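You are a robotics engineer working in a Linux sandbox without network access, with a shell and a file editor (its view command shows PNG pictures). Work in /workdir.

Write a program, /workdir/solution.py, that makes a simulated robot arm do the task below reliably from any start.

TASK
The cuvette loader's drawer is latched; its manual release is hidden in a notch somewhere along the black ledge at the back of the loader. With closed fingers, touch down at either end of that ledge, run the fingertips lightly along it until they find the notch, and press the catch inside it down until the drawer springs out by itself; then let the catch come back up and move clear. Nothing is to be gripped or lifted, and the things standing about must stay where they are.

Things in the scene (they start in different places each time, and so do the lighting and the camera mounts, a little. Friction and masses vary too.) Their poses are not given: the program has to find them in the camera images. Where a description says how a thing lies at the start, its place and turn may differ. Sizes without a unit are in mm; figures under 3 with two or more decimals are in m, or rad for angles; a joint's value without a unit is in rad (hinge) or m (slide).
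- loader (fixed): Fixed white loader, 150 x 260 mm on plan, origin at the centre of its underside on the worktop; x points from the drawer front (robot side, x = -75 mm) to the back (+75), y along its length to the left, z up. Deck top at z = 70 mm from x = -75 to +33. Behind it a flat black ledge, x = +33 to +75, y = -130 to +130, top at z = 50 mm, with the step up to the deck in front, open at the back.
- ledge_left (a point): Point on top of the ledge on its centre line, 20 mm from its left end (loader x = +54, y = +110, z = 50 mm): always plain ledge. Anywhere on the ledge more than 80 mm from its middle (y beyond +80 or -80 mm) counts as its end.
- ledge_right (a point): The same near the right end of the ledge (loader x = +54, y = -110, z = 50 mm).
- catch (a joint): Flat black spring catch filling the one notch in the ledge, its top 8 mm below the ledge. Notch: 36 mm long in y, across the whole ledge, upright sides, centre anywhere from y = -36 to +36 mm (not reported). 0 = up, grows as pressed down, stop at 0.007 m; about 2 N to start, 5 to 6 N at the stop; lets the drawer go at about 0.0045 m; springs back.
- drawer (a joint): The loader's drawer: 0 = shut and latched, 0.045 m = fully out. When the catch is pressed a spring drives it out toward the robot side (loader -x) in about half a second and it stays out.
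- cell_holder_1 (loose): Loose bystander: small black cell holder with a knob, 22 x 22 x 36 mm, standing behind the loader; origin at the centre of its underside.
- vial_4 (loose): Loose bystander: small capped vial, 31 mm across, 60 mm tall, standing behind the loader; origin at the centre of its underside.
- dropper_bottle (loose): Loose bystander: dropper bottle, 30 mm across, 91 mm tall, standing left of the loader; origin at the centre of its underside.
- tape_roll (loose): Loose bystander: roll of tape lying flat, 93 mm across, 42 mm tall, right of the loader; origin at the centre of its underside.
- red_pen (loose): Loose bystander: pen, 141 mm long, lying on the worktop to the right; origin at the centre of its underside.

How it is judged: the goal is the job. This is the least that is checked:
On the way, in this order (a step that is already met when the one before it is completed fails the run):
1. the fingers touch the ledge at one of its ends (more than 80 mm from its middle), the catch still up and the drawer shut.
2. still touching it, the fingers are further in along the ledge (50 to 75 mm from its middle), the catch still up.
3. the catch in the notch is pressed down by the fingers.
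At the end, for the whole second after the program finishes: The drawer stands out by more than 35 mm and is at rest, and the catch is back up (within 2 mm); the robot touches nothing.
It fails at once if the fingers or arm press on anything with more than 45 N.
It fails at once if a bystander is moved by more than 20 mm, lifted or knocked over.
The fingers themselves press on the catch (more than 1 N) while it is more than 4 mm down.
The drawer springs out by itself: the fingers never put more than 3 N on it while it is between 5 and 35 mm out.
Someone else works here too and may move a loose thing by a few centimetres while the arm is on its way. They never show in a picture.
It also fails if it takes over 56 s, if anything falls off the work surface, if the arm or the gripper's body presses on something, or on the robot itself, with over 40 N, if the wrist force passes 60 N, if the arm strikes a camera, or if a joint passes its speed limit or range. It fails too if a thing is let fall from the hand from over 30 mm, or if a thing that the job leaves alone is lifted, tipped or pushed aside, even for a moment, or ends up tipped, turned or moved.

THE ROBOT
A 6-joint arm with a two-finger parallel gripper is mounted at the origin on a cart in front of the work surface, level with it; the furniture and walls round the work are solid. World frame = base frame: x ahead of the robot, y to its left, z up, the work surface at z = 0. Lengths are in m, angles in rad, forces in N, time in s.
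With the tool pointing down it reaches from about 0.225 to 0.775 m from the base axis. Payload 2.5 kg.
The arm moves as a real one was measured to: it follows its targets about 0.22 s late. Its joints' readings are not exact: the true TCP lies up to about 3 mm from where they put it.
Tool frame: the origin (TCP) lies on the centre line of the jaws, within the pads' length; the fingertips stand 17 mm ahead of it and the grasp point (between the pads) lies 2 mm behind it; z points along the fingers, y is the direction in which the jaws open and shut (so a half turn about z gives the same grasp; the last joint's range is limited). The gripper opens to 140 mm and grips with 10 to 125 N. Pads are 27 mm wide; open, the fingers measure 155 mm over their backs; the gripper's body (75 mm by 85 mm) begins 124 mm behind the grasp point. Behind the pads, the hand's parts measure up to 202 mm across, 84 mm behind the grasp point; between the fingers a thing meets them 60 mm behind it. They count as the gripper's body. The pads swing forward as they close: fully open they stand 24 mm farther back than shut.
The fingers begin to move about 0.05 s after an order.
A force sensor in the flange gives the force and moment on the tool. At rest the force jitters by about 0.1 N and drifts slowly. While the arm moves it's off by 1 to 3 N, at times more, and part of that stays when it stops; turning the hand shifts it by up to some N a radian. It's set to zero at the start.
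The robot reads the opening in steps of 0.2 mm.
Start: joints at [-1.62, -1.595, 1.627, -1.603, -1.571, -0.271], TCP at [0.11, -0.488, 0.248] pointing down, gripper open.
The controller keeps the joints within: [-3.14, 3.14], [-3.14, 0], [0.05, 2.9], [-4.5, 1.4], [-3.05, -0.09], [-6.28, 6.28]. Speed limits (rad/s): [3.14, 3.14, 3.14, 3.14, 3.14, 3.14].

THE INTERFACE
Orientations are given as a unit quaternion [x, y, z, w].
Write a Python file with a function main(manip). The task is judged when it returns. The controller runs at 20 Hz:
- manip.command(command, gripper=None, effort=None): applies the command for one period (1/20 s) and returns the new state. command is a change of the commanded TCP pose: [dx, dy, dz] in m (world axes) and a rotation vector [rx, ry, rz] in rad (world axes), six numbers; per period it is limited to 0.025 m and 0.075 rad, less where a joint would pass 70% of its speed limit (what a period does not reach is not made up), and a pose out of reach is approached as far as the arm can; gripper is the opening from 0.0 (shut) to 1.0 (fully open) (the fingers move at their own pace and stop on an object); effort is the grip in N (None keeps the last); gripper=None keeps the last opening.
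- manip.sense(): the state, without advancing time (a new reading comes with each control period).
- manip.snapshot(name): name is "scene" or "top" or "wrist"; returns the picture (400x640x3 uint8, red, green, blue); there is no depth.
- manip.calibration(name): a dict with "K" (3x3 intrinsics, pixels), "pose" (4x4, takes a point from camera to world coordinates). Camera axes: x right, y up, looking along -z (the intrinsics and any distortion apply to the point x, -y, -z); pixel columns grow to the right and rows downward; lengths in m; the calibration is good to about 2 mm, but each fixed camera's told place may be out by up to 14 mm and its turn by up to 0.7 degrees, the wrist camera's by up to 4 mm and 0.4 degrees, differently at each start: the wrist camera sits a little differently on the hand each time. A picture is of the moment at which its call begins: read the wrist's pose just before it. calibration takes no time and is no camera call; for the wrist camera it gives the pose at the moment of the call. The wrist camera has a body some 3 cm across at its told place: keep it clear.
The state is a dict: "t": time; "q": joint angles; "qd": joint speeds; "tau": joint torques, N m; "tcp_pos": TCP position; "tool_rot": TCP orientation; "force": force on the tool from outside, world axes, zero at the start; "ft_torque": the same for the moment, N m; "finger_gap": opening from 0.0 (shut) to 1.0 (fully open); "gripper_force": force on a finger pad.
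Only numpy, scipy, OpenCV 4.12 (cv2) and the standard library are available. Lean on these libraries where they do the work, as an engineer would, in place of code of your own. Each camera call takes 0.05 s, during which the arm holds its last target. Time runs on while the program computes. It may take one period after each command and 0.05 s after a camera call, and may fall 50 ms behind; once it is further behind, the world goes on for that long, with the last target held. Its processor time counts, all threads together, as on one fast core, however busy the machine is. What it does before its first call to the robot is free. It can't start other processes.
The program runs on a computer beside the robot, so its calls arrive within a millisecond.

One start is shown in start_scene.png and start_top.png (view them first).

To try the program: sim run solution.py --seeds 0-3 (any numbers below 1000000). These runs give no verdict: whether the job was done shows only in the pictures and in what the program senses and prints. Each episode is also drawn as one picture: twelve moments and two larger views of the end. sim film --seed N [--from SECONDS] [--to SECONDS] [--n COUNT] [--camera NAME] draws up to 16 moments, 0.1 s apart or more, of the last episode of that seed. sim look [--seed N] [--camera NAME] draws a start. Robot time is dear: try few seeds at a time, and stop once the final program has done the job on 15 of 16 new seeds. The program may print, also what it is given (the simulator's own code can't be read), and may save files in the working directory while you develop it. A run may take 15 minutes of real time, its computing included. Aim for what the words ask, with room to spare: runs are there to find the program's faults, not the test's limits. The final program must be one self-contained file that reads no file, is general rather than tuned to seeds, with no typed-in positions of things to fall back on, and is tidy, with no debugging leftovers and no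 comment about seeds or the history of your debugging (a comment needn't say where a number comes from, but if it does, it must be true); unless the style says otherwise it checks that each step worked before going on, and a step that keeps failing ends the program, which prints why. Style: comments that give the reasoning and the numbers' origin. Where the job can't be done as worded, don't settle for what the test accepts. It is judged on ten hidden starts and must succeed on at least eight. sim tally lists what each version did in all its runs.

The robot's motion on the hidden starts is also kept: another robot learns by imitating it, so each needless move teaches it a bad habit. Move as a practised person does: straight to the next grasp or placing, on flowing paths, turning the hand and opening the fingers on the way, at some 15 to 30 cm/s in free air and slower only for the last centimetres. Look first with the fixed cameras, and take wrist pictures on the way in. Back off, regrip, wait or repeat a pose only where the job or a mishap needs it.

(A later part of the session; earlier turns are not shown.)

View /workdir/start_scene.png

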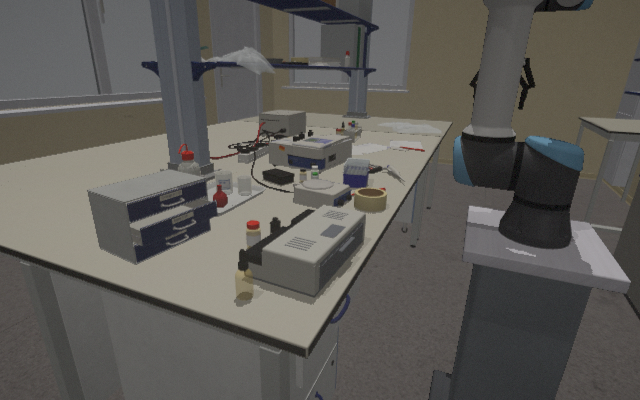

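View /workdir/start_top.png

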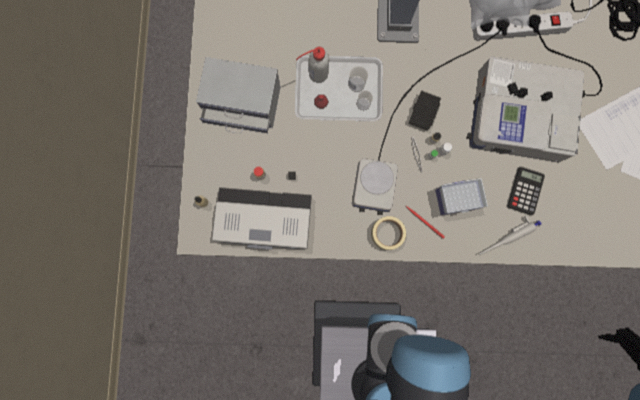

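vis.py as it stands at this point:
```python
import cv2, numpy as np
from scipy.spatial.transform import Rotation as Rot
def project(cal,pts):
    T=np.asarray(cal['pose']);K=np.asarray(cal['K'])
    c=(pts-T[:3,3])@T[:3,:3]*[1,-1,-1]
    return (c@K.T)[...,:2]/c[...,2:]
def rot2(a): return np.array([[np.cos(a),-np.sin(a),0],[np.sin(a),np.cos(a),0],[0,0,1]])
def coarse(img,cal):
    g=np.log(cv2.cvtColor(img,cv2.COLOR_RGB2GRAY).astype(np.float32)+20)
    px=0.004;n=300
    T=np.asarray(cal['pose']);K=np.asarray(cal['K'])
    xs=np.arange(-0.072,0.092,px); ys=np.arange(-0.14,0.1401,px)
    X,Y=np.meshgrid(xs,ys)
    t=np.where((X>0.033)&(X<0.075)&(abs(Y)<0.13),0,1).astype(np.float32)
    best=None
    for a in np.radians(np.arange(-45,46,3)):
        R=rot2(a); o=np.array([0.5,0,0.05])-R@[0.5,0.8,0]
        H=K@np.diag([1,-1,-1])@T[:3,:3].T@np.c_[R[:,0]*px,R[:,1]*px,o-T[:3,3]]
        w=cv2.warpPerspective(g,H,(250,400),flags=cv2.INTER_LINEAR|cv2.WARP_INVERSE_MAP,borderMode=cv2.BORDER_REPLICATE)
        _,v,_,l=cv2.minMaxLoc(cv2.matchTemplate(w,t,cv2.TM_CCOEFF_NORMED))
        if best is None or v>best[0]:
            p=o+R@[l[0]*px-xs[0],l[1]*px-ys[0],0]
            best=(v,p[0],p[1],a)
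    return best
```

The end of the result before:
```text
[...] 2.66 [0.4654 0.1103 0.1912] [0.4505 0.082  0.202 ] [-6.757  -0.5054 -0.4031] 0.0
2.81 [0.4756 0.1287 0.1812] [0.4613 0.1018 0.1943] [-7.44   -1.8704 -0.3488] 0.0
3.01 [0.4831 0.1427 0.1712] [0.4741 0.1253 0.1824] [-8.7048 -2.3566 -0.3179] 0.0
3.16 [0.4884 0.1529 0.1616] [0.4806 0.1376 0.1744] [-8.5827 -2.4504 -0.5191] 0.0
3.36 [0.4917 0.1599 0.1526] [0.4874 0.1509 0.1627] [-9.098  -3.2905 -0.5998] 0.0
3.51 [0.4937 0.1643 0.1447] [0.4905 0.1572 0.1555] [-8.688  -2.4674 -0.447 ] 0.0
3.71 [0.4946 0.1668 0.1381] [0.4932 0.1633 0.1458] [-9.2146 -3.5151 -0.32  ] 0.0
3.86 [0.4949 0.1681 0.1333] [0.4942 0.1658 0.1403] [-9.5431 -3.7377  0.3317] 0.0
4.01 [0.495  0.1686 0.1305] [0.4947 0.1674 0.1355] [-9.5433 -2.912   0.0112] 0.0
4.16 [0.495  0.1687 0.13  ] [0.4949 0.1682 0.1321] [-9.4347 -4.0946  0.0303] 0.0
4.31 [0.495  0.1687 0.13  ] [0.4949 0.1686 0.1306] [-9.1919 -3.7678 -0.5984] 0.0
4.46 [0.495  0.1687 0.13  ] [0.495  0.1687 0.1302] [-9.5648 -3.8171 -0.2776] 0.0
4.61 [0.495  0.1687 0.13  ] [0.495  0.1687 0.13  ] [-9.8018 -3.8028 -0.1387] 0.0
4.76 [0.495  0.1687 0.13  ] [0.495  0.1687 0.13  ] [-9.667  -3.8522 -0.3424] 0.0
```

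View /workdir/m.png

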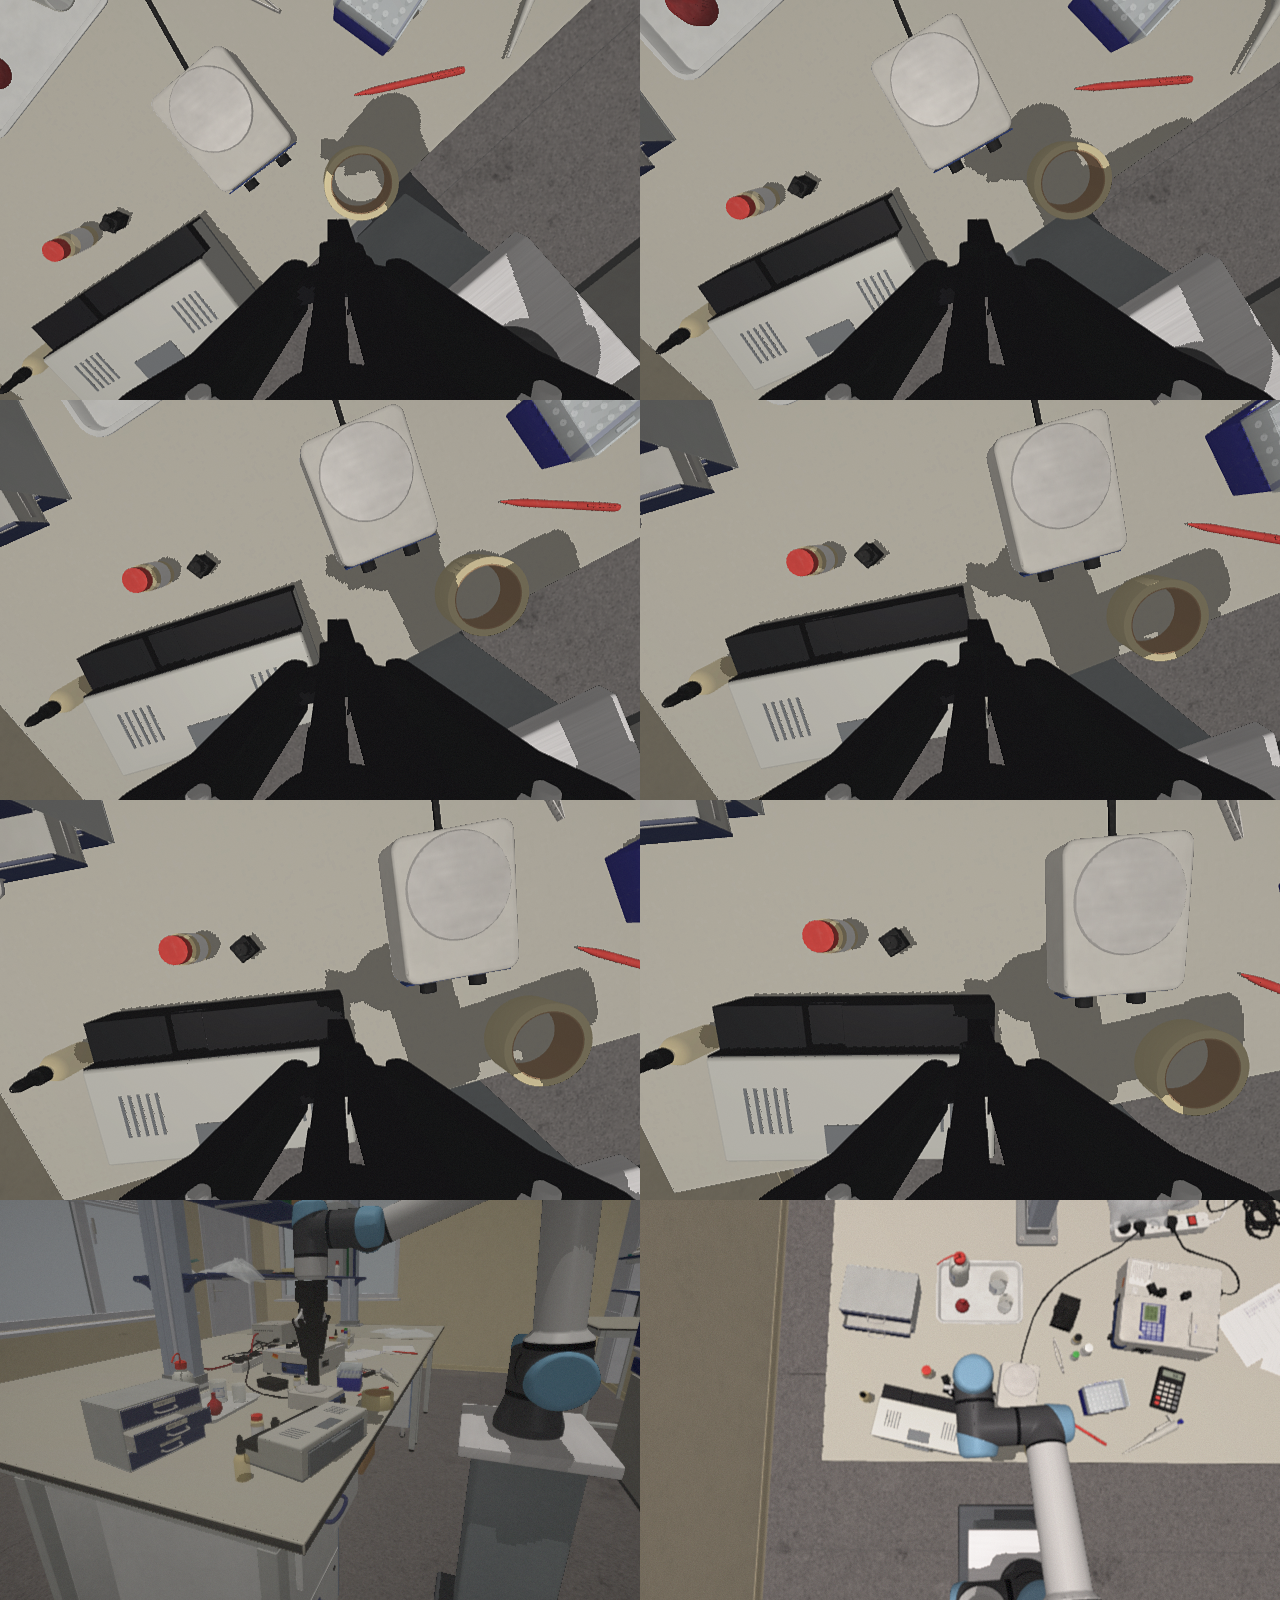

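```bash
cd /workdir; python3 -c "
from vis import *
import pickle,glob
o=[]
for f in sorted(glob.glob('d/ex1*')):
  d=pickle.load(open(f,'rb'))
  r=[]
  for k in (2,4):
    im=d['pics'][k][0][150:330,40:380]
    im=(255*(im/255.)**0.55).astype(np.uint8)
    r.append(cv2.resize(im,None,fx=2.6,fy=2.6,interpolation=cv2.INTER_CUBIC))
  o.append(np.hstack(r))
cv2.imwrite('m.png',np.vstack(o)[...,::-1])
"
```

View /workdir/m.png

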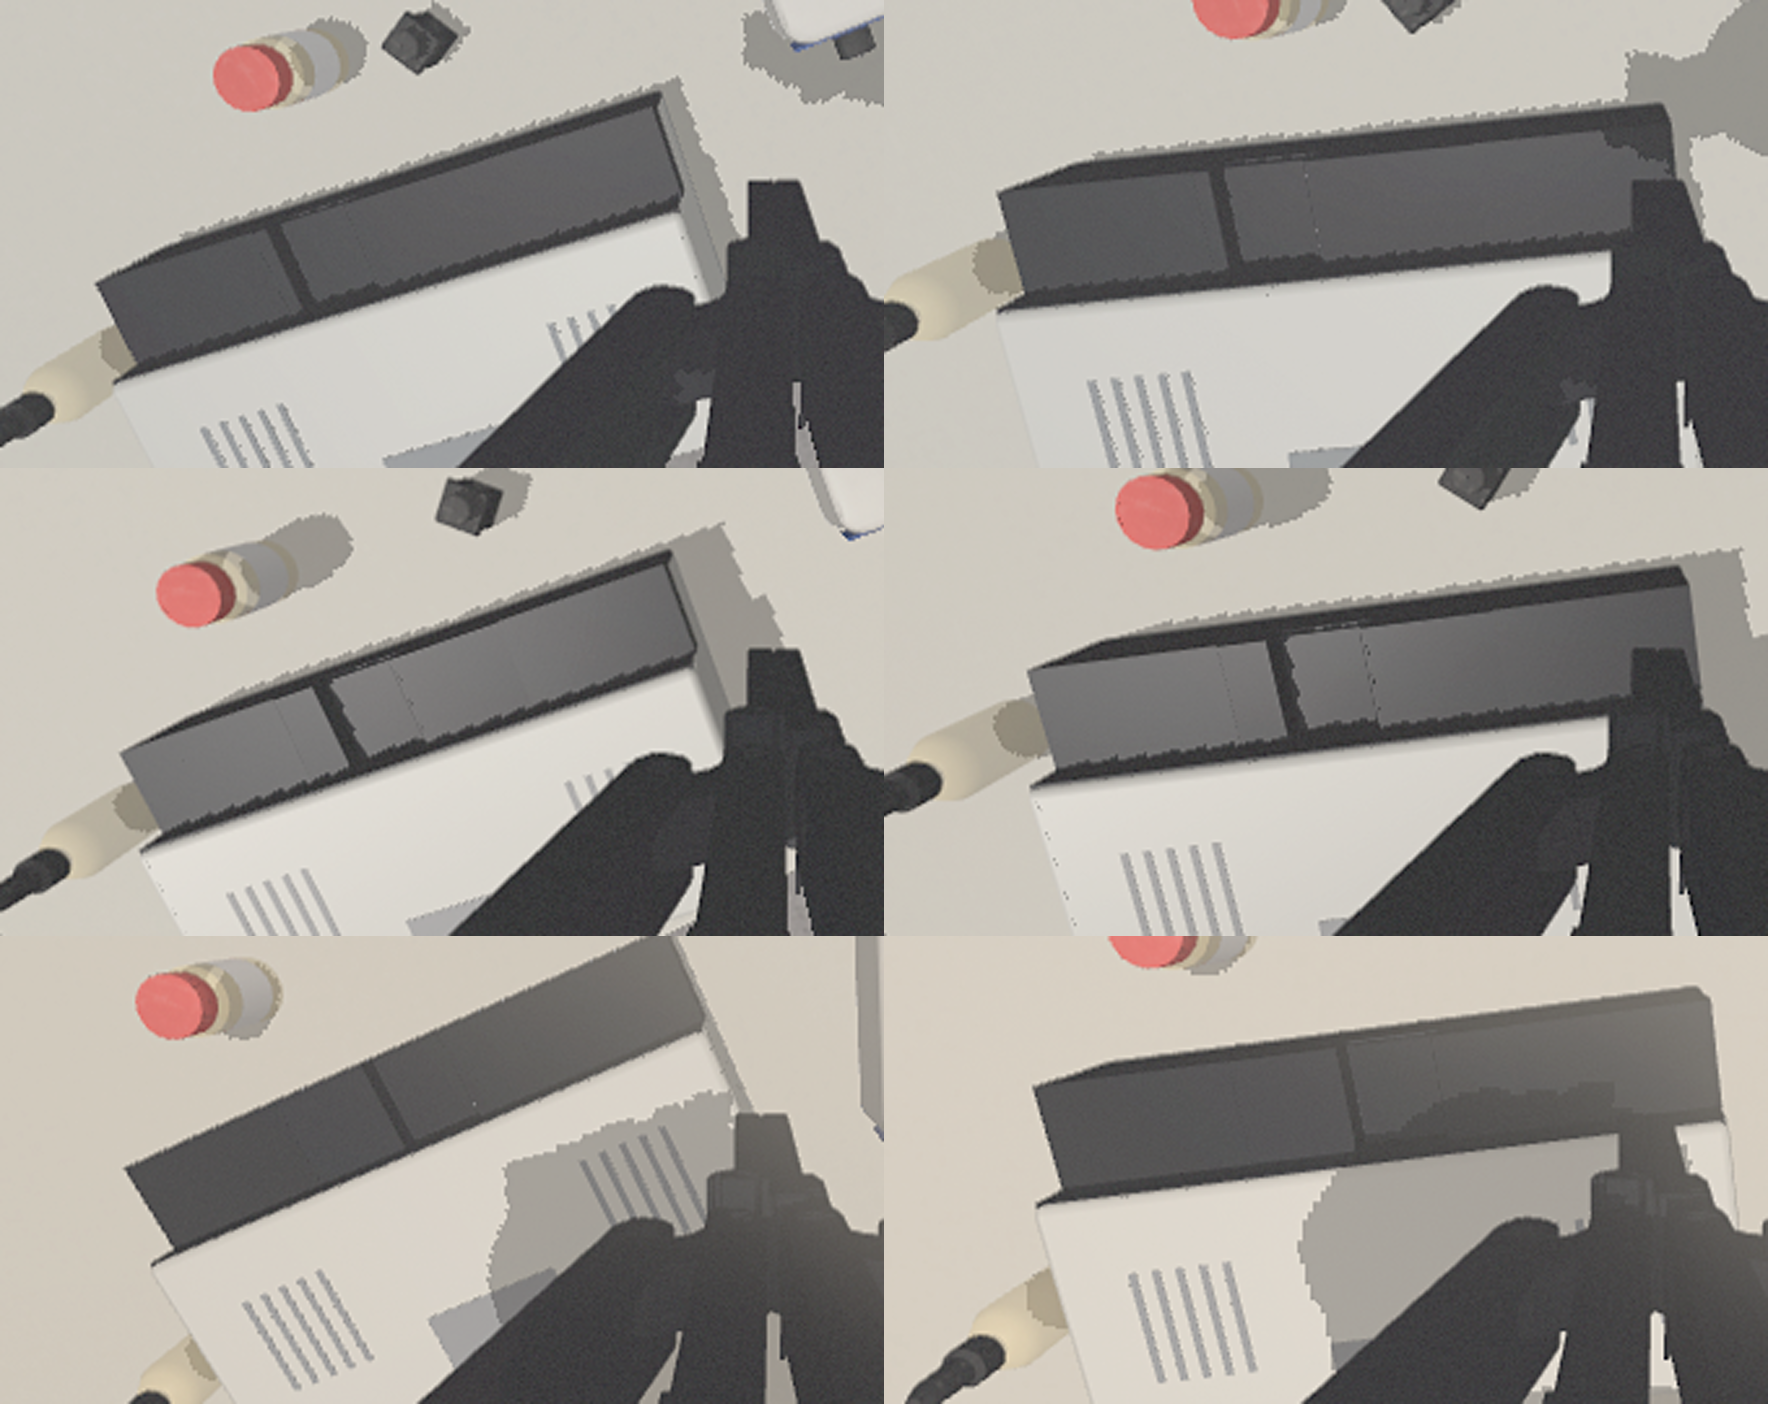

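```bash
cd /workdir; cat >> vis.py <<'E'
def edges(cam):
    ys=np.linspace(-0.12,0.12,30); xs=np.linspace(0.04,0.07,8)
    def line(x,y,z,n):
        p=np.stack(np.broadcast_arrays(x,y,z),-1); return p,np.tile(n,(len(p),1))
    L=[line(0.033,ys,0.068,[-1,0,0]),line(0.075,ys,0.002 if cam[0]>0.075 else 0.05,[1,0,0])]
    E=[line(xs,0.13,0.05,[0,1,0]),line(xs,-0.13,0.05,[0,-1,0])]
    return [np.concatenate(a) for a in zip(*L)],[np.concatenate(a) for a in zip(*E)]
def fine(img,cal,pose):
    g=cv2.GaussianBlur(np.log(cv2.cvtColor(img,cv2.COLOR_RGB2GRAY).astype(np.float32)+20),(0,0),0.8)
    o=np.array([pose[0],pose[1],0]);a=pose[2]
    def samp(p):
        uv=project(cal,p).astype(np.float32)
        return cv2.remap(g,uv.reshape(-1,uv.shape[-2],2),None,cv2.INTER_LINEAR,borderMode=cv2.BORDER_REPLICATE).reshape(uv.shape[:-1])
    def contrast(e,a,sh,w):
        R=rot2(a);p=o+(e[0]+sh[:,None])@R.T;n=e[1]@R.T*w
        return (samp(p+n)-samp(p-n)).mean(-1)
    for span,turn,w in ((0.04,0.07,0.002),(0.004,0.014,0.001)):
        L,E=edges((cal['pose'][:3,3]-o)@rot2(a))
        d=np.linspace(-span,span,41);an=a+np.linspace(-turn,turn,11)
        sc=np.array([contrast(L,b,np.outer(d,[1,0,0]),w) for b in an])
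        i,j=np.unravel_index(sc.argmax(),sc.shape);a=an[i];o=o+rot2(a)[:,0]*d[j]
        se=contrast(E,a,np.outer(d,[0,1,0]),w);o=o+rot2(a)[:,1]*d[se.argmax()]
    return (o[0],o[1],a),sc.max(),se.max()
E
python3 -c "
from vis import *
import pickle,glob,time
o=[]
for f in sorted(glob.glob('d/ex1*')):
  d=pickle.load(open(f,'rb'));print(np.round(d['co'],4), np.round(fine(*d['top'],d['co'])[0],4))
  r=[]
  for k,(im,cal,s) in enumerate(d['pics']):
    t=time.time();p,a,b=fine(im,cal,d['co']);print('  ',np.round(p,4),round(a,2),round(b,2),round(time.time()-t,3), np.round((np.r_[p[:2],0]+rot2(p[2])@[.057,-.108,0])[:2],4))
    if k in(2,4):
      im=cv2.resize(im[150:330,40:380],None,fx=2.6,fy=2.6,interpolation=cv2.INTER_CUBIC);O=np.r_[p[:2],0]
      for e in edges((cal['pose'][:3,3]-O)@rot2(p[2])):
        for u in (project(cal,O+e[0]@rot2(p[2]).T)-[40,150]+.5)*2.6-.5: cv2.circle(im,tuple(u.round().astype(int)),2,(255,0,0),-1)
      r.append(im)
  o.append(np.hstack(r))
cv2.imwrite('m.png',np.vstack(o)[...,::-1])
"
```

View /workdir/m.png

```text
[ 0.4626  0.286  -0.2094] [ 0.4619  0.2891 -0.2206]
   [ 0.4516  0.2962 -0.201 ] 0.63 0.32 0.008 [0.4859 0.179 ]
   [ 0.4515  0.2947 -0.201 ] 0.72 0.32 0.008 [0.4858 0.1775]
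   [ 0.4517  0.2935 -0.201 ] 0.73 0.32 0.007 [0.486  0.1763]
   [ 0.4517  0.2927 -0.201 ] 0.74 0.28 0.007 [0.486  0.1755]
   [ 0.4518  0.292  -0.201 ] 0.72 0.33 0.009 [0.4861 0.1748]
   [ 0.452  0.292 -0.201] 0.74 0.4 0.009 [0.4863 0.1748]
[ 0.4825  0.3023 -0.2094] [ 0.4813  0.3004 -0.1842]
   [ 0.4656  0.2913 -0.1702] 0.62 0.23 0.008 [0.5035 0.1752]
   [ 0.4667  0.2942 -0.173 ] 0.72 0.28 0.007 [0.5042 0.178 ]
   [ 0.4672  0.2959 -0.173 ] 0.72 0.32 0.007 [0.5047 0.1797]
   [ 0.4676  0.2971 -0.1758] 0.71 0.36 0.007 [0.5048 0.1808]
   [ 0.4677  0.297  -0.1758] 0.68 0.41 0.006 [0.5049 0.1807]
   [ 0.4678  0.2966 -0.1758] 0.7 0.47 0.007 [0.505  0.1803]
[0.4926 0.2847 0.2094] [0.4924 0.2861 0.1954]
   [0.5014 0.2753 0.2066] 0.75 0.33 0.006 [0.5793 0.1813]
   [0.5013 0.2747 0.2066] 0.75 0.37 0.006 [0.5793 0.1807]
   [0.5013 0.2737 0.2094] 0.77 0.42 0.007 [0.5795 0.1799]
   [0.5013 0.273  0.2066] 0.77 0.65 0.006 [0.5792 0.179 ]
   [0.5011 0.2728 0.2066] 0.76 0.67 0.006 [0.5791 0.1788]
   [0.501  0.2724 0.2094] 0.78 0.7 0.006 [0.5792 0.1786]
```

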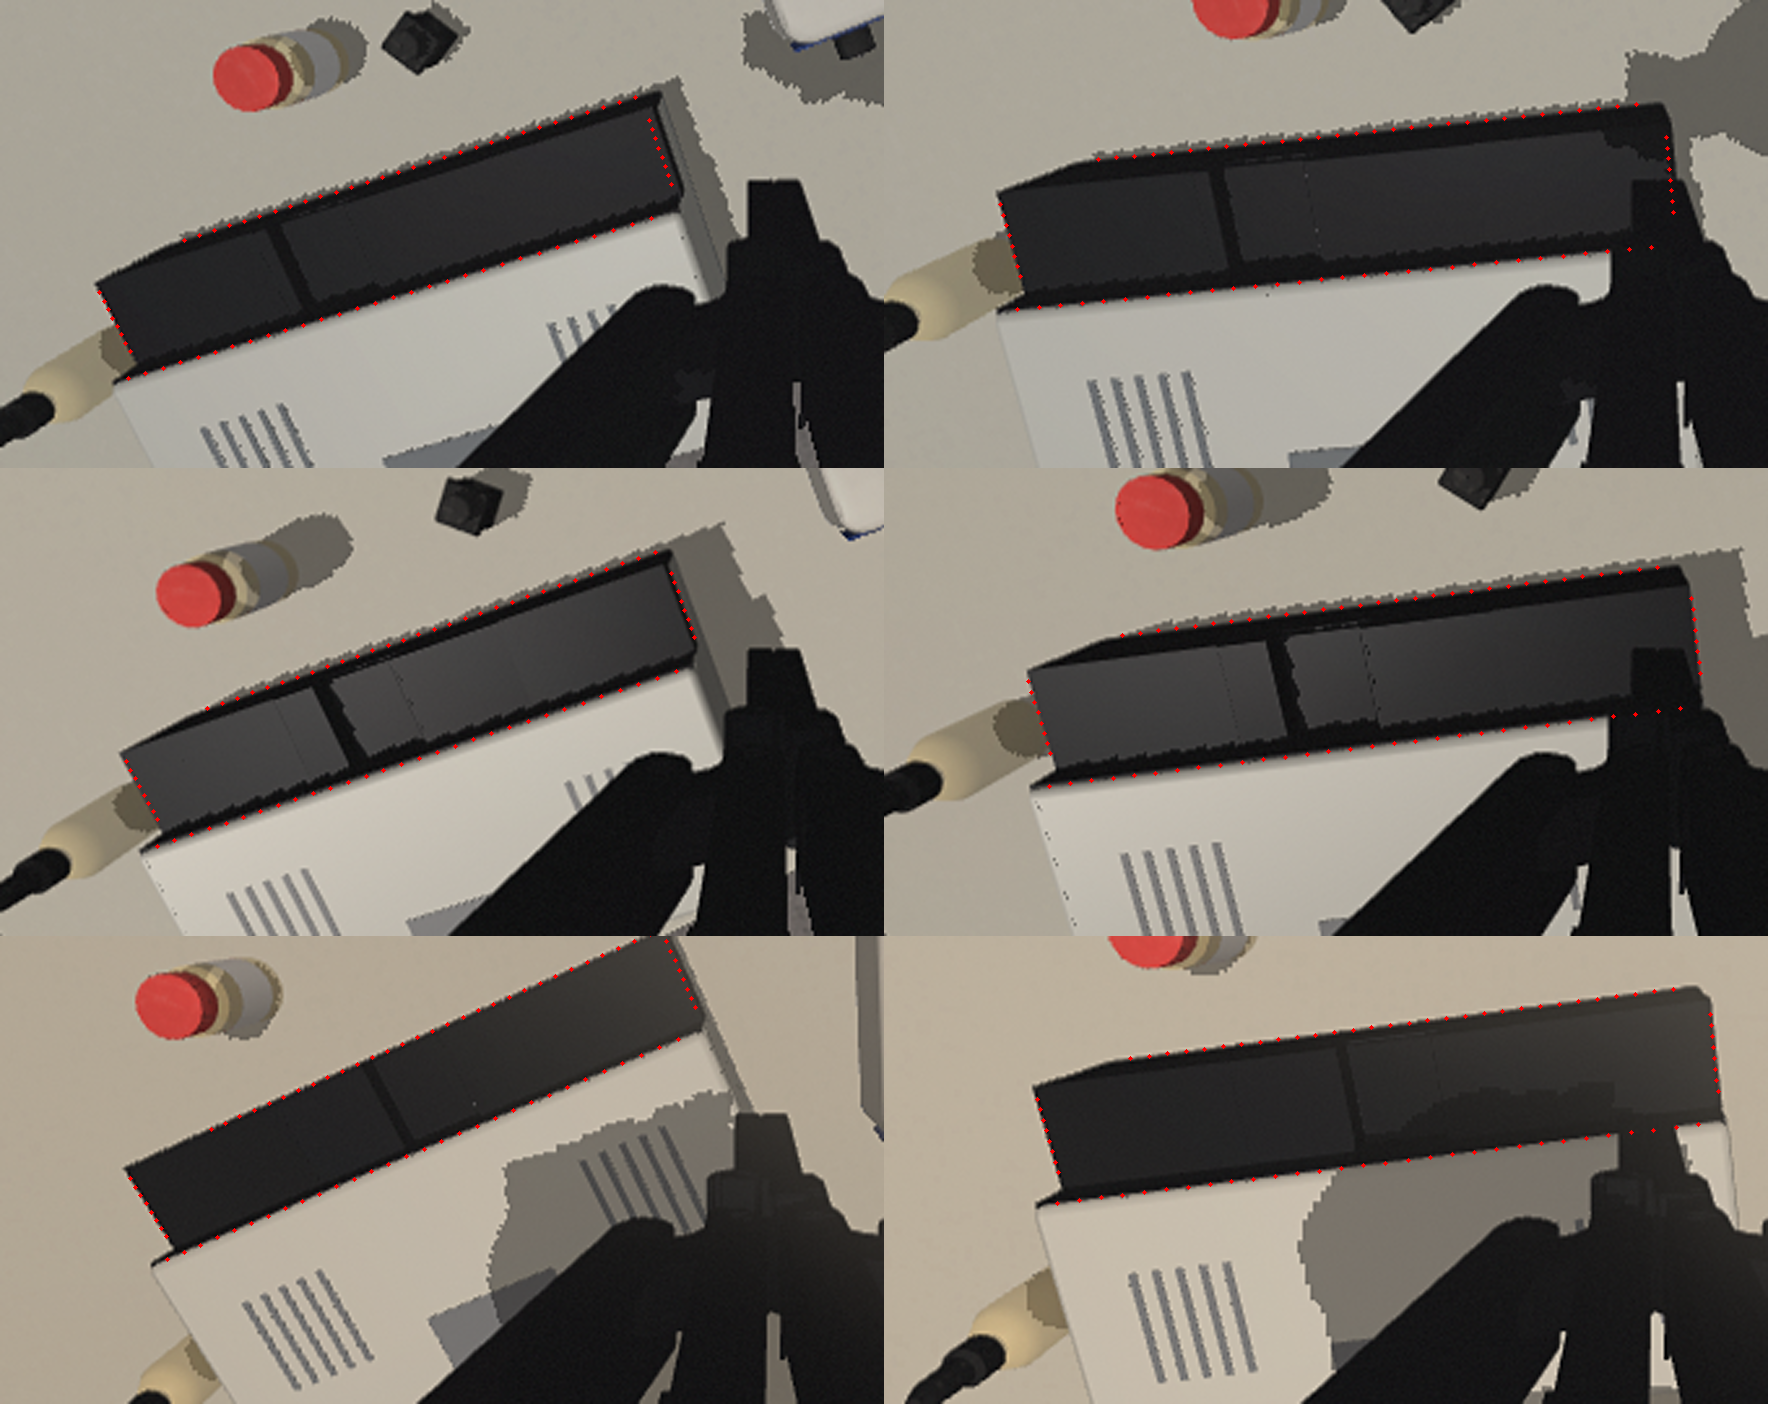

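```bash
cd /workdir; cat vis.py > ex2.py; cat >> ex2.py <<'E'
import pickle,time
def main(m):
    s=m.sense(); top=(m.snapshot('top'),m.calibration('top'))
    v,x,y,a=coarse(*top)
    p0=s['tcp_pos'].copy();R0=Rot.from_quat(s['tool_rot'])
    goal=np.array([x,y,0])+rot2(a)@[0.056,-0.108,0.13]
    R1=Rot.from_matrix(rot2(a)@np.diag([1,-1,-1]))
    rv=(R1*R0.inv()).as_rotvec()
    c=goal*[1,1,0]+[0,-0.02,0.26]
    N=75;last=p0;lu=0;log=[]
    for i in range(1,N+1):
        t=min(i/N,1);u=t*t*(3-2*t)
        p=(1-u)**2*p0+2*u*(1-u)*c+u*u*goal
        s=m.command(np.r_[p-last,rv*(u-lu)],gripper=0.0);last=p;lu=u
    cal=m.calibration('wrist');(x,y,a2),_,_=fine(m.snapshot('wrist'),cal,(x,y,a))
    O=np.array([x,y,0]);R=rot2(a2)
    goal=O+R@[0.057,-0.108,0.074]
    for i in range(20): s=m.command(np.r_[(goal-last)/20,0,0,(a2-a)/20])
    cur=goal.copy()
    def go(d,tag):
        nonlocal cur,s
        d=R@d;cur=cur+d;s=m.command(np.r_[d,0,0,0])
        log.append((tag,s['t'],(cur-O)@R*1e3,(s['tcp_pos']-O)@R*1e3,(s['force']-f0)@R))
        return log[-1][4]
    for i in range(10): s=m.command(np.zeros(6))
    f0=s['force'].copy()
    for i in range(80):
        if go([0,0,-0.0002],'dn')[2]>2: break
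    for i in range(12): go([0,0,0],'hold')
    go([0,0,0.0003],'up')
    for i in range(12): go([0,0,0],'hold')
    for i in range(150):
        f=go([0,0.001,0],'slide')
        if abs(f).max()>25: break
        if log[-1][2][1]>40: break
    for i in range(10): go([0,0,0.004],'up')
    for l in log: print('%s %.2f cmd %.1f %.2f act %.1f %.2f %.2f F %.1f %.1f %.1f'%(l[0],l[1],*l[2][1:],*l[3],*l[4]))
E
sim run ex2.py --seeds 0
```

```text
seed 0: ran (17.46 s, 0.06 s of it while the program computed)
  peaks (forces smoothed over 0.04 s; joint_speed as a share of its limit): {'wrist_N': 25.65, 'joint_speed': 0.36}
  printed:
    dn 5.46 cmd -108.0 73.80 act 57.0 -108.02 74.14 F 0.0 -0.6 0.0
    dn 5.51 cmd -108.0 73.60 act 57.0 -108.01 74.08 F 0.1 -0.3 0.1
    dn 5.56 cmd -108.0 73.40 act 57.0 -108.00 74.00 F 0.3 -0.3 0.1
    dn 5.61 cmd -108.0 73.20 act 57.0 -108.00 73.88 F 0.1 -0.1 0.2
    dn 5.66 cmd -108.0 73.00 act 57.0 -108.00 73.75 F 0.3 -0.2 -0.1
    dn 5.71 cmd -108.0 72.80 act 57.0 -108.00 73.59 F 0.4 -0.5 0.0
    dn 5.76 cmd -108.0 72.60 act 57.0 -108.00 73.41 F 0.3 -0.3 -0.1
    dn 5.81 cmd -108.0 72.40 act 57.0 -108.00 73.23 F 0.2 0.2 -0.2
    dn 5.86 cmd -108.0 72.20 act 57.0 -108.00 73.04 F 0.3 0.1 -0.0
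    dn 5.91 cmd -108.0 72.00 act 57.0 -108.00 72.85 F 0.2 -0.1 -0.1
    dn 5.96 cmd -108.0 71.80 act 57.0 -108.00 72.66 F 0.2 -0.1 -0.3
    dn 6.01 cmd -108.0 71.60 act 57.0 -108.00 72.46 F 0.2 0.1 -0.1
    dn 6.06 cmd -108.0 71.40 act 57.0 -108.00 72.26 F 0.3 0.0 -0.1
    dn 6.11 cmd -108.0 71.20 act 57.0 -108.00 72.06 F 0.2 0.0 -0.1
    dn 6.16 cmd -108.0 71.00 act 57.0 -108.00 71.86 F 0.2 0.2 -0.2
    dn 6.21 cmd -108.0 70.80 act 57.0 -108.00 71.66 F 0.3 -0.1 -0.3
    dn 6.26 cmd -108.0 70.60 act 57.0 -108.00 71.46 F 0.3 -0.0 -0.4
    dn 6.31 cmd -108.0 70.40 act 57.0 -108.00 71.26 F 0.1 0.0 -0.5
    dn 6.36 cmd -108.0 70.20 act 57.0 -107.99 71.06 F 0.4 0.1 -0.4
    dn 6.41 cmd -108.0 70.00 act 57.0 -108.00 70.86 F 0.5 0.1 -0.2
    dn 6.46 cmd -108.0 69.80 act 57.0 -108.00 70.66 F 0.3 -0.0 -0.3
    dn 6.51 cmd -108.0 69.60 act 57.0 -108.00 70.46 F -0.0 -0.2 -0.1
    dn 6.56 cmd -108.0 69.40 act 57.0 -108.00 70.27 F 0.2 -0.3 -0.3
    dn 6.61 cmd -108.0 69.20 act 57.0 -108.00 70.07 F 0.2 0.2 -0.3
    dn 6.66 cmd -108.0 69.00 act 57.0 -108.00 69.86 F 0.2 0.4 0.1
    dn 6.71 cmd -108.0 68.80 act 57.0 -108.00 69.66 F 0.1 0.3 -0.2
    dn 6.76 cmd -108.0 68.60 act 57.0 -108.00 69.46 F -0.0 0.2 0.1
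    dn 6.81 cmd -108.0 68.40 act 57.0 -108.00 69.27 F 0.1 -0.0 -0.3
    dn 6.86 cmd -108.0 68.20 act 57.0 -108.00 69.06 F -0.3 0.2 -0.2
    dn 6.91 cmd -108.0 68.00 act 57.0 -108.00 68.86 F -0.3 0.4 -0.1
    dn 6.96 cmd -108.0 67.80 act 57.0 -108.00 68.66 F -0.2 0.2 -0.1
    dn 7.01 cmd -108.0 67.60 act 57.0 -107.99 68.47 F -1.5 -0.2 4.6
    hold 7.06 cmd -108.0 67.60 act 57.0 -107.99 68.43 F -3.6 -0.9 7.7
    hold 7.11 cmd -108.0 67.60 act 57.0 -107.98 68.41 F -5.3 -1.3 10.8
    hold 7.16 cmd -108.0 67.60 act 57.0 -107.97 68.39 F -6.1 -1.7 13.1
    hold 7.21 cmd -108.0 67.60 act 57.0 -107.97 68.38 F -6.9 -2.1 14.4
    hold 7.26 cmd -108.0 67.60 act 57.0 -107.96 68.38 F -7.3 -2.3 15.3
    hold 7.31 cmd -108.0 67.60 act 57.1 -107.96 68.37 F -7.2 -2.2 15.7
    hold 7.36 cmd -108.0 67.60 act 57.0 -107.95 68.37 F -7.5 -2.4 16.0
    hold 7.41 cmd -108.0 67.60 act 57.1 -107.96 68.37 F -7.9 -2.6 16.5
    hold 7.46 cmd -108.0 67.60 act 57.1 -107.96 68.36 F -7.9 -2.5 16.7
    hold 7.51 cmd -108.0 67.60 act 57.1 -107.96 68.36 F -8.0 -2.3 16.5
    hold 7.56 cmd -108.0 67.60 act 57.1 -107.96 68.37 F -7.7 -2.6 16.7
    hold 7.61 cmd -108.0 67.60 act 57.1 -107.96 68.37 F -7.8 -2.4 16.8
    up 7.66 cmd -108.0 67.90 act 57.1 -107.96 68.37 F -7.9 -2.3 16.7
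    hold 7.71 cmd -108.0 67.90 act 57.1 -107.96 68.37 F -7.5 -2.4 15.8
    hold 7.76 cmd -108.0 67.90 act 57.0 -107.96 68.39 F -6.7 -1.9 14.1
    hold 7.81 cmd -108.0 67.90 act 57.0 -107.96 68.40 F -6.2 -2.0 12.9
    hold 7.86 cmd -108.0 67.90 act 57.0 -107.97 68.41 F -6.0 -1.9 12.4
    hold 7.91 cmd -108.0 67.90 act 57.0 -107.97 68.41 F -5.7 -1.8 11.9
    hold 7.96 cmd -108.0 67.90 act 57.0 -107.97 68.41 F -5.6 -1.7 11.7
    hold 8.01 cmd -108.0 67.90 act 57.0 -107.97 68.41 F -5.5 -1.6 11.6
    hold 8.06 cmd -108.0 67.90 act 57.0 -107.97 68.40 F -5.3 -1.6 11.2
    hold 8.11 cmd -108.0 67.90 act 57.0 -107.97 68.41 F -5.1 -1.6 11.1
    hold 8.16 cmd -108.0 67.90 act 57.0 -107.97 68.41 F -5.2 -1.6 11.2
    hold 8.21 cmd -108.0 67.90 act 57.0 -107.98 68.41 F -5.2 -1.5 11.4
    hold 8.26 cmd -108.0 67.90 act 57.0 -107.97 68.41 F -4.9 -1.4 11.3
    slide 8.31 cmd -107.0 67.90 act 57.0 -107.97 68.41 F -5.3 -1.6 11.3
    slide 8.36 cmd -106.0 67.90 act 57.0 -107.94 68.41 F -5.4 -2.6 11.6
    slide 8.41 cmd -105.0 67.90 act 57.0 -107.83 68.41 F -6.2 -4.7 12.8
    slide 8.46 cmd -104.0 67.90 act 57.0 -107.68 68.41 F -6.8 -7.9 14.6
    slide 8.51 cmd -103.0 67.90 act 57.1 -107.49 68.41 F -7.7 -12.0 16.3
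    slide 8.56 cmd -102.0 67.90 act 57.1 -107.28 68.40 F -9.1 -17.3 19.5
    slide 8.61 cmd -101.0 67.90 act 57.3 -106.38 68.44 F -1.9 -10.6 8.0
    slide 8.66 cmd -100.0 67.90 act 57.5 -105.20 68.43 F -2.3 -14.6 9.1
    slide 8.71 cmd -99.0 67.90 act 57.6 -103.99 68.42 F -0.1 -10.4 5.0
    slide 8.76 cmd -98.0 67.90 act 57.6 -102.86 68.42 F 1.4 -3.7 2.5
    slide 8.81 cmd -97.0 67.90 act 57.6 -101.91 68.43 F 0.7 -2.3 4.1
    slide 8.86 cmd -96.0 67.90 act 57.6 -100.96 68.42 F 0.1 -1.8 7.0
    slide 8.91 cmd -95.0 67.90 act 57.6 -99.95 68.42 F 0.4 -6.5 10.7
    slide 8.96 cmd -94.0 67.90 act 57.6 -98.92 68.42 F -0.3 -8.3 11.7
    slide 9.01 cmd -93.0 67.90 act 57.6 -97.93 68.42 F -0.7 -10.4 10.7
    slide 9.06 cmd -92.0 67.90 act 57.6 -96.96 68.42 F -1.0 -11.7 7.6
    slide 9.11 cmd -91.0 67.90 act 57.6 -95.98 68.43 F -0.2 -8.9 4.7
    slide 9.16 cmd -90.0 67.90 act 57.6 -94.98 68.43 F 1.0 -3.4 3.1
    slide 9.21 cmd -89.0 67.90 act 57.6 -93.96 68.43 F 0.0 -1.1 4.9
    slide 9.26 cmd -88.0 67.90 act 57.6 -92.94 68.42 F 0.2 -4.1 9.4
    slide 9.31 cmd -87.0 67.90 act 57.6 -91.92 68.42 F 0.1 -7.5 11.6
    slide 9.36 cmd -86.0 67.90 act 57.6 -90.92 68.42 F -0.2 -7.8 11.4
    slide 9.41 cmd -85.0 67.90 act 57.6 -89.93 68.42 F -0.9 -10.5 10.2
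    slide 9.46 cmd -84.0 67.90 act 57.6 -88.95 68.42 F -0.4 -11.5 7.4
    slide 9.51 cmd -83.0 67.90 act 57.6 -87.97 68.42 F 0.4 -8.4 4.2
    slide 9.56 cmd -82.0 67.90 act 57.6 -86.97 68.42 F 1.0 -4.0 2.8
    slide 9.61 cmd -81.0 67.90 act 57.6 -85.95 68.43 F 0.9 -0.8 4.7
    slide 9.66 cmd -80.0 67.90 act 57.6 -84.93 68.43 F 0.4 -3.1 7.8
    slide 9.71 cmd -79.0 67.90 act 57.6 -83.91 68.43 F 0.2 -6.7 10.5
    slide 9.76 cmd -78.0 67.90 act 57.6 -82.90 68.43 F -0.1 -8.0 12.0
    slide 9.81 cmd -77.0 67.90 act 57.6 -81.90 68.43 F -0.3 -9.6 11.6
    slide 9.86 cmd -76.0 67.90 act 57.6 -80.92 68.42 F -0.8 -11.0 9.9
    slide 9.91 cmd -75.0 67.90 act 57.6 -79.93 68.42 F -0.4 -11.3 7.5
    slide 9.96 cmd -74.0 67.90 act 57.6 -78.95 68.43 F 0.2 -9.0 4.9
    slide 10.01 cmd -73.0 67.90 act 57.6 -77.95 68.43 F 0.2 -4.5 2.6
    slide 10.06 cmd -72.0 67.90 act 57.6 -76.93 68.43 F 0.7 0.1 3.7
    slide 10.11 cmd -71.0 67.90 act 57.6 -75.92 68.44 F 0.0 -0.7 6.7
    slide 10.16 cmd -70.0 67.90 act 57.6 -74.90 68.43 F 0.5 -4.0 9.8
    slide 10.21 cmd -69.0 67.90 act 57.6 -73.89 68.43 F -0.2 -6.9 11.5
    slide 10.26 cmd -68.0 67.90 act 57.6 -72.88 68.42 F -0.8 -7.8 12.0
    slide 10.31 cmd -67.0 67.90 act 57.6 -71.88 68.43 F -0.3 -9.7 11.3
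    slide 10.36 cmd -66.0 67.90 act 57.6 -70.89 68.43 F -0.6 -11.3 9.9
    slide 10.41 cmd -65.0 67.90 act 57.6 -69.91 68.43 F -0.8 -10.8 7.3
    slide 10.46 cmd -64.0 67.90 act 57.6 -68.93 68.44 F 0.1 -8.7 4.8
    slide 10.51 cmd -63.0 67.90 act 57.6 -67.93 68.43 F 0.5 -5.4 3.3
    slide 10.56 cmd -62.0 67.90 act 57.6 -66.92 68.44 F 0.6 -1.8 2.9
    slide 10.61 cmd -61.0 67.90 act 57.6 -65.91 68.44 F 0.6 -0.2 4.3
    slide 10.66 cmd -60.0 67.90 act 57.6 -64.88 68.44 F 1.2 -1.9 7.2
    slide 10.71 cmd -59.0 67.90 act 57.6 -63.87 68.44 F 0.5 -5.1 10.3
    slide 10.76 cmd -58.0 67.90 act 57.6 -62.86 68.44 F -0.4 -7.1 12.3
    slide 10.81 cmd -57.0 67.90 act 57.6 -61.85 68.43 F -0.6 -7.4 12.9
    slide 10.86 cmd -56.0 67.90 act 57.6 -60.85 68.43 F -0.8 -8.3 12.4
    slide 10.91 cmd -55.0 67.90 act 57.6 -59.85 68.43 F -0.3 -9.4 10.8
    slide 10.96 cmd -54.0 67.90 act 57.6 -58.85 68.43 F -0.4 -10.3 8.9
    slide 11.01 cmd -53.0 67.90 act 57.6 -57.86 68.43 F -0.2 -10.7 7.5
    slide 11.06 cmd -52.0 67.90 act 57.6 -56.88 68.43 F 0.1 -11.1 6.8
    slide 11.11 cmd -51.0 67.90 act 57.6 -55.90 68.44 F -0.5 -11.3 6.1
    slide 11.16 cmd -50.0 67.90 act 57.6 -54.98 68.43 F -1.1 -12.4 7.9
    slide 11.21 cmd -49.0 67.90 act 57.6 -54.15 68.42 F -0.9 -13.3 9.6
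    slide 11.26 cmd -48.0 67.90 act 57.7 -53.20 68.42 F -0.9 -13.0 10.1
    slide 11.31 cmd -47.0 67.90 act 57.7 -52.20 68.42 F -0.3 -10.0 8.4
    slide 11.36 cmd -46.0 67.90 act 57.7 -51.21 68.40 F -0.4 -8.6 7.4
    slide 11.41 cmd -45.0 67.90 act 57.6 -50.19 68.39 F 0.3 -8.6 6.9
    slide 11.46 cmd -44.0 67.90 act 57.6 -49.13 68.36 F 0.9 -7.3 5.8
    slide 11.51 cmd -43.0 67.90 act 57.4 -47.80 68.27 F 0.6 -8.7 3.7
    slide 11.56 cmd -42.0 67.90 act 57.4 -46.72 68.26 F 0.6 -7.4 2.3
    slide 11.61 cmd -41.0 67.90 act 57.4 -45.67 68.27 F 0.4 -5.8 1.5
    slide 11.66 cmd -40.0 67.90 act 57.4 -44.66 68.27 F 0.8 -4.0 1.4
    slide 11.71 cmd -39.0 67.90 act 57.4 -43.66 68.26 F 0.9 -1.8 1.2
    slide 11.76 cmd -38.0 67.90 act 57.4 -42.66 68.27 F 0.6 -0.6 1.4
    slide 11.81 cmd -37.0 67.90 act 57.4 -41.65 68.28 F 0.5 0.5 1.0
    slide 11.86 cmd -36.0 67.90 act 57.4 -40.64 68.27 F 0.3 0.9 1.2
    slide 11.91 cmd -35.0 67.90 act 57.4 -39.64 68.27 F 1.0 1.1 1.5
    slide 11.96 cmd -34.0 67.90 act 57.4 -38.64 68.28 F 1.3 1.1 0.9
    slide 12.01 cmd -33.0 67.90 act 57.4 -37.63 68.28 F 0.8 0.1 0.8
    slide 12.06 cmd -32.0 67.90 act 57.4 -36.62 68.27 F 0.7 0.6 1.4
    slide 12.11 cmd -31.0 67.90 act 57.4 -35.61 68.28 F 0.8 -0.0 2.7
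    slide 12.16 cmd -30.0 67.90 act 57.4 -34.61 68.28 F 0.5 -0.1 2.8
    slide 12.21 cmd -29.0 67.90 act 57.4 -33.61 68.28 F 0.2 -1.0 3.9
    slide 12.26 cmd -28.0 67.90 act 57.4 -32.60 68.28 F 0.0 -0.7 4.6
    slide 12.31 cmd -27.0 67.90 act 57.4 -31.60 68.28 F -0.0 -1.4 5.6
    slide 12.36 cmd -26.0 67.90 act 57.4 -30.59 68.28 F 0.1 -1.8 6.3
    slide 12.41 cmd -25.0 67.90 act 57.4 -29.59 68.28 F -0.5 -2.5 6.8
    slide 12.46 cmd -24.0 67.90 act 57.4 -28.58 68.29 F -0.2 -2.9 7.6
    slide 12.51 cmd -23.0 67.90 act 57.4 -27.59 68.28 F 0.6 -2.8 8.2
    slide 12.56 cmd -22.0 67.90 act 57.4 -26.59 68.28 F 0.2 -3.3 8.7
    slide 12.61 cmd -21.0 67.90 act 57.4 -25.59 68.28 F 0.2 -3.7 9.2
    slide 12.66 cmd -20.0 67.90 act 57.4 -24.58 68.28 F 0.5 -4.1 9.7
    slide 12.71 cmd -19.0 67.90 act 57.4 -23.58 68.28 F 0.2 -4.5 9.8
    slide 12.76 cmd -18.0 67.90 act 57.4 -22.58 68.28 F -0.1 -4.4 10.2
    slide 12.81 cmd -17.0 67.90 act 57.4 -21.58 68.28 F 0.3 -3.9 9.9
    slide 12.86 cmd -16.0 67.90 act 57.4 -20.58 68.28 F 0.0 -5.0 10.0
    slide 12.91 cmd -15.0 67.90 act 57.4 -19.57 68.28 F -0.1 -5.3 10.0
    slide 12.96 cmd -14.0 67.90 act 57.4 -18.58 68.28 F 0.3 -5.4 10.3
    slide 13.01 cmd -13.0 67.90 act 57.4 -17.57 68.27 F 0.6 -5.3 10.3
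    slide 13.06 cmd -12.0 67.90 act 57.4 -16.57 68.28 F 0.3 -5.0 10.1
    slide 13.11 cmd -11.0 67.90 act 57.4 -15.56 68.28 F 0.1 -4.5 9.9
    slide 13.16 cmd -10.0 67.90 act 57.4 -14.56 68.27 F 0.1 -4.8 10.0
    slide 13.21 cmd -9.0 67.90 act 57.4 -13.56 68.27 F 0.2 -5.0 9.9
    slide 13.26 cmd -8.0 67.90 act 57.4 -12.56 68.28 F -0.1 -5.1 9.5
    slide 13.31 cmd -7.0 67.90 act 57.4 -11.56 68.27 F -0.1 -5.2 9.5
    slide 13.36 cmd -6.0 67.90 act 57.4 -10.56 68.28 F -0.3 -4.9 9.8
    slide 13.41 cmd -5.0 67.90 act 57.4 -9.56 68.28 F -0.6 -4.6 9.6
    slide 13.46 cmd -4.0 67.90 act 57.4 -8.55 68.28 F -0.7 -4.2 9.7
    slide 13.51 cmd -3.0 67.90 act 57.4 -7.56 68.28 F -0.4 -4.0 9.7
    slide 13.56 cmd -2.0 67.90 act 57.4 -6.56 68.28 F -0.2 -4.2 9.3
    slide 13.61 cmd -1.0 67.90 act 57.4 -5.55 68.29 F 0.3 -3.9 9.2
    slide 13.66 cmd 0.0 67.90 act 57.4 -4.56 68.28 F 0.4 -4.2 8.7
    slide 13.71 cmd 1.0 67.90 act 57.4 -3.56 68.28 F 0.3 -3.9 8.4
    slide 13.76 cmd 2.0 67.90 act 57.4 -2.55 68.28 F 0.6 -3.2 7.8
    slide 13.81 cmd 3.0 67.90 act 57.4 -1.56 68.29 F 0.1 -2.9 8.0
    slide 13.86 cmd 4.0 67.90 act 57.4 -0.56 68.29 F -0.1 -2.5 7.6
    slide 13.91 cmd 5.0 67.90 act 57.4 0.44 68.28 F -0.1 -2.0 7.1
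    slide 13.96 cmd 6.0 67.90 act 57.4 1.44 68.29 F -0.8 -1.8 6.7
    slide 14.01 cmd 7.0 67.90 act 57.4 2.44 68.29 F 0.2 -1.2 5.5
    slide 14.06 cmd 8.0 67.90 act 57.4 3.44 68.28 F 0.1 -0.5 4.6
    slide 14.11 cmd 9.0 67.90 act 57.4 4.44 68.29 F 0.3 -0.6 4.0
    slide 14.16 cmd 10.0 67.90 act 57.4 5.44 68.30 F 0.6 -0.3 2.8
    slide 14.21 cmd 11.0 67.90 act 57.4 6.43 68.29 F 0.8 -0.2 2.0
    slide 14.26 cmd 12.0 67.90 act 57.4 7.42 68.29 F 0.4 0.1 1.0
    slide 14.31 cmd 13.0 67.90 act 57.4 8.42 68.29 F 0.2 1.1 1.3
    slide 14.36 cmd 14.0 67.90 act 57.4 9.40 68.29 F 0.1 0.9 1.0
    slide 14.41 cmd 15.0 67.90 act 57.4 10.40 68.28 F 0.8 -3.0 0.8
    slide 14.46 cmd 16.0 67.90 act 57.4 11.41 68.27 F -0.0 -8.7 5.0
    slide 14.51 cmd 17.0 67.90 act 57.4 12.39 68.28 F -0.4 -6.8 8.7
    slide 14.56 cmd 18.0 67.90 act 57.4 13.21 68.28 F 0.0 -6.4 6.7
    slide 14.61 cmd 19.0 67.90 act 57.5 14.02 68.27 F 0.5 -6.2 5.2
    slide 14.66 cmd 20.0 67.90 act 57.4 15.06 68.26 F -0.1 -6.6 5.1
    slide 14.71 cmd 21.0 67.90 act 57.4 16.08 68.25 F 0.1 -5.8 4.7
    slide 14.76 cmd 22.0 67.90 act 57.4 17.18 68.22 F 0.6 -3.5 1.9
    slide 14.81 cmd 23.0 67.90 act 57.1 18.57 68.04 F 0.4 0.0 0.0
    slide 14.86 cmd 24.0 67.90 act 57.0 19.64 67.95 F -0.0 -0.7 -0.4
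    slide 14.91 cmd 25.0 67.90 act 57.0 20.67 67.92 F 0.1 -0.7 -0.6
    slide 14.96 cmd 26.0 67.90 act 57.0 21.67 67.91 F 0.0 -0.2 -0.3
    slide 15.01 cmd 27.0 67.90 act 57.0 22.68 67.91 F -0.2 -0.5 -0.4
    slide 15.06 cmd 28.0 67.90 act 57.0 23.68 67.91 F -0.1 -0.3 -0.2
    slide 15.11 cmd 29.0 67.90 act 57.0 24.67 67.91 F -0.1 -0.3 -0.1
    slide 15.16 cmd 30.0 67.90 act 57.0 25.67 67.90 F -0.5 -0.6 -0.5
    slide 15.21 cmd 31.0 67.90 act 57.0 26.67 67.90 F -0.1 -0.8 -0.0
    slide 15.26 cmd 32.0 67.90 act 57.0 27.67 67.90 F -0.0 -0.7 -0.3
    slide 15.31 cmd 33.0 67.90 act 57.0 28.68 67.91 F 0.1 -0.7 -0.5
    slide 15.36 cmd 34.0 67.90 act 57.0 29.68 67.90 F 0.3 -0.8 -0.7
    slide 15.41 cmd 35.0 67.90 act 57.0 30.68 67.91 F 0.1 -0.8 -0.3
    slide 15.46 cmd 36.0 67.90 act 57.0 31.68 67.91 F 0.1 -0.2 -0.2
    slide 15.51 cmd 37.0 67.90 act 57.0 32.68 67.90 F -0.1 -0.7 -0.5
    slide 15.56 cmd 38.0 67.90 act 57.0 33.68 67.91 F 0.2 -1.2 -0.4
    slide 15.61 cmd 39.0 67.90 act 57.0 34.68 67.90 F 0.5 -0.5 -0.4
    slide 15.66 cmd 40.0 67.90 act 57.0 35.68 67.90 F 1.1 -0.2 -1.0
    up 15.71 cmd 40.0 71.90 act 57.0 36.68 67.91 F 1.0 0.3 0.1
    up 15.76 cmd 40.0 75.90 act 57.0 37.59 68.11 F 1.0 0.2 -0.9
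    up 15.81 cmd 40.0 79.90 act 56.9 38.30 69.06 F 0.1 -0.3 -1.1
    up 15.86 cmd 40.0 83.90 act 56.9 38.84 70.88 F -0.2 0.1 -1.1
    up 15.91 cmd 40.0 87.90 act 56.9 39.24 73.40 F -0.1 0.7 -1.3
    up 15.96 cmd 40.0 91.90 act 57.0 39.51 76.41 F 0.2 0.3 -1.0
    up 16.01 cmd 40.0 95.90 act 57.0 39.70 79.77 F -0.3 0.1 -0.2
    up 16.06 cmd 40.0 99.90 act 57.0 39.82 83.35 F 0.6 -0.1 -0.9
    up 16.11 cmd 40.0 103.90 act 57.0 39.91 87.08 F -0.0 -0.2 -0.5
    up 16.16 cmd 40.0 107.90 act 57.1 39.96 90.91 F 0.1 0.0 -1.0
seed 0 drawn, picture: /workdir/pics/film_8_0.png
1 run
```

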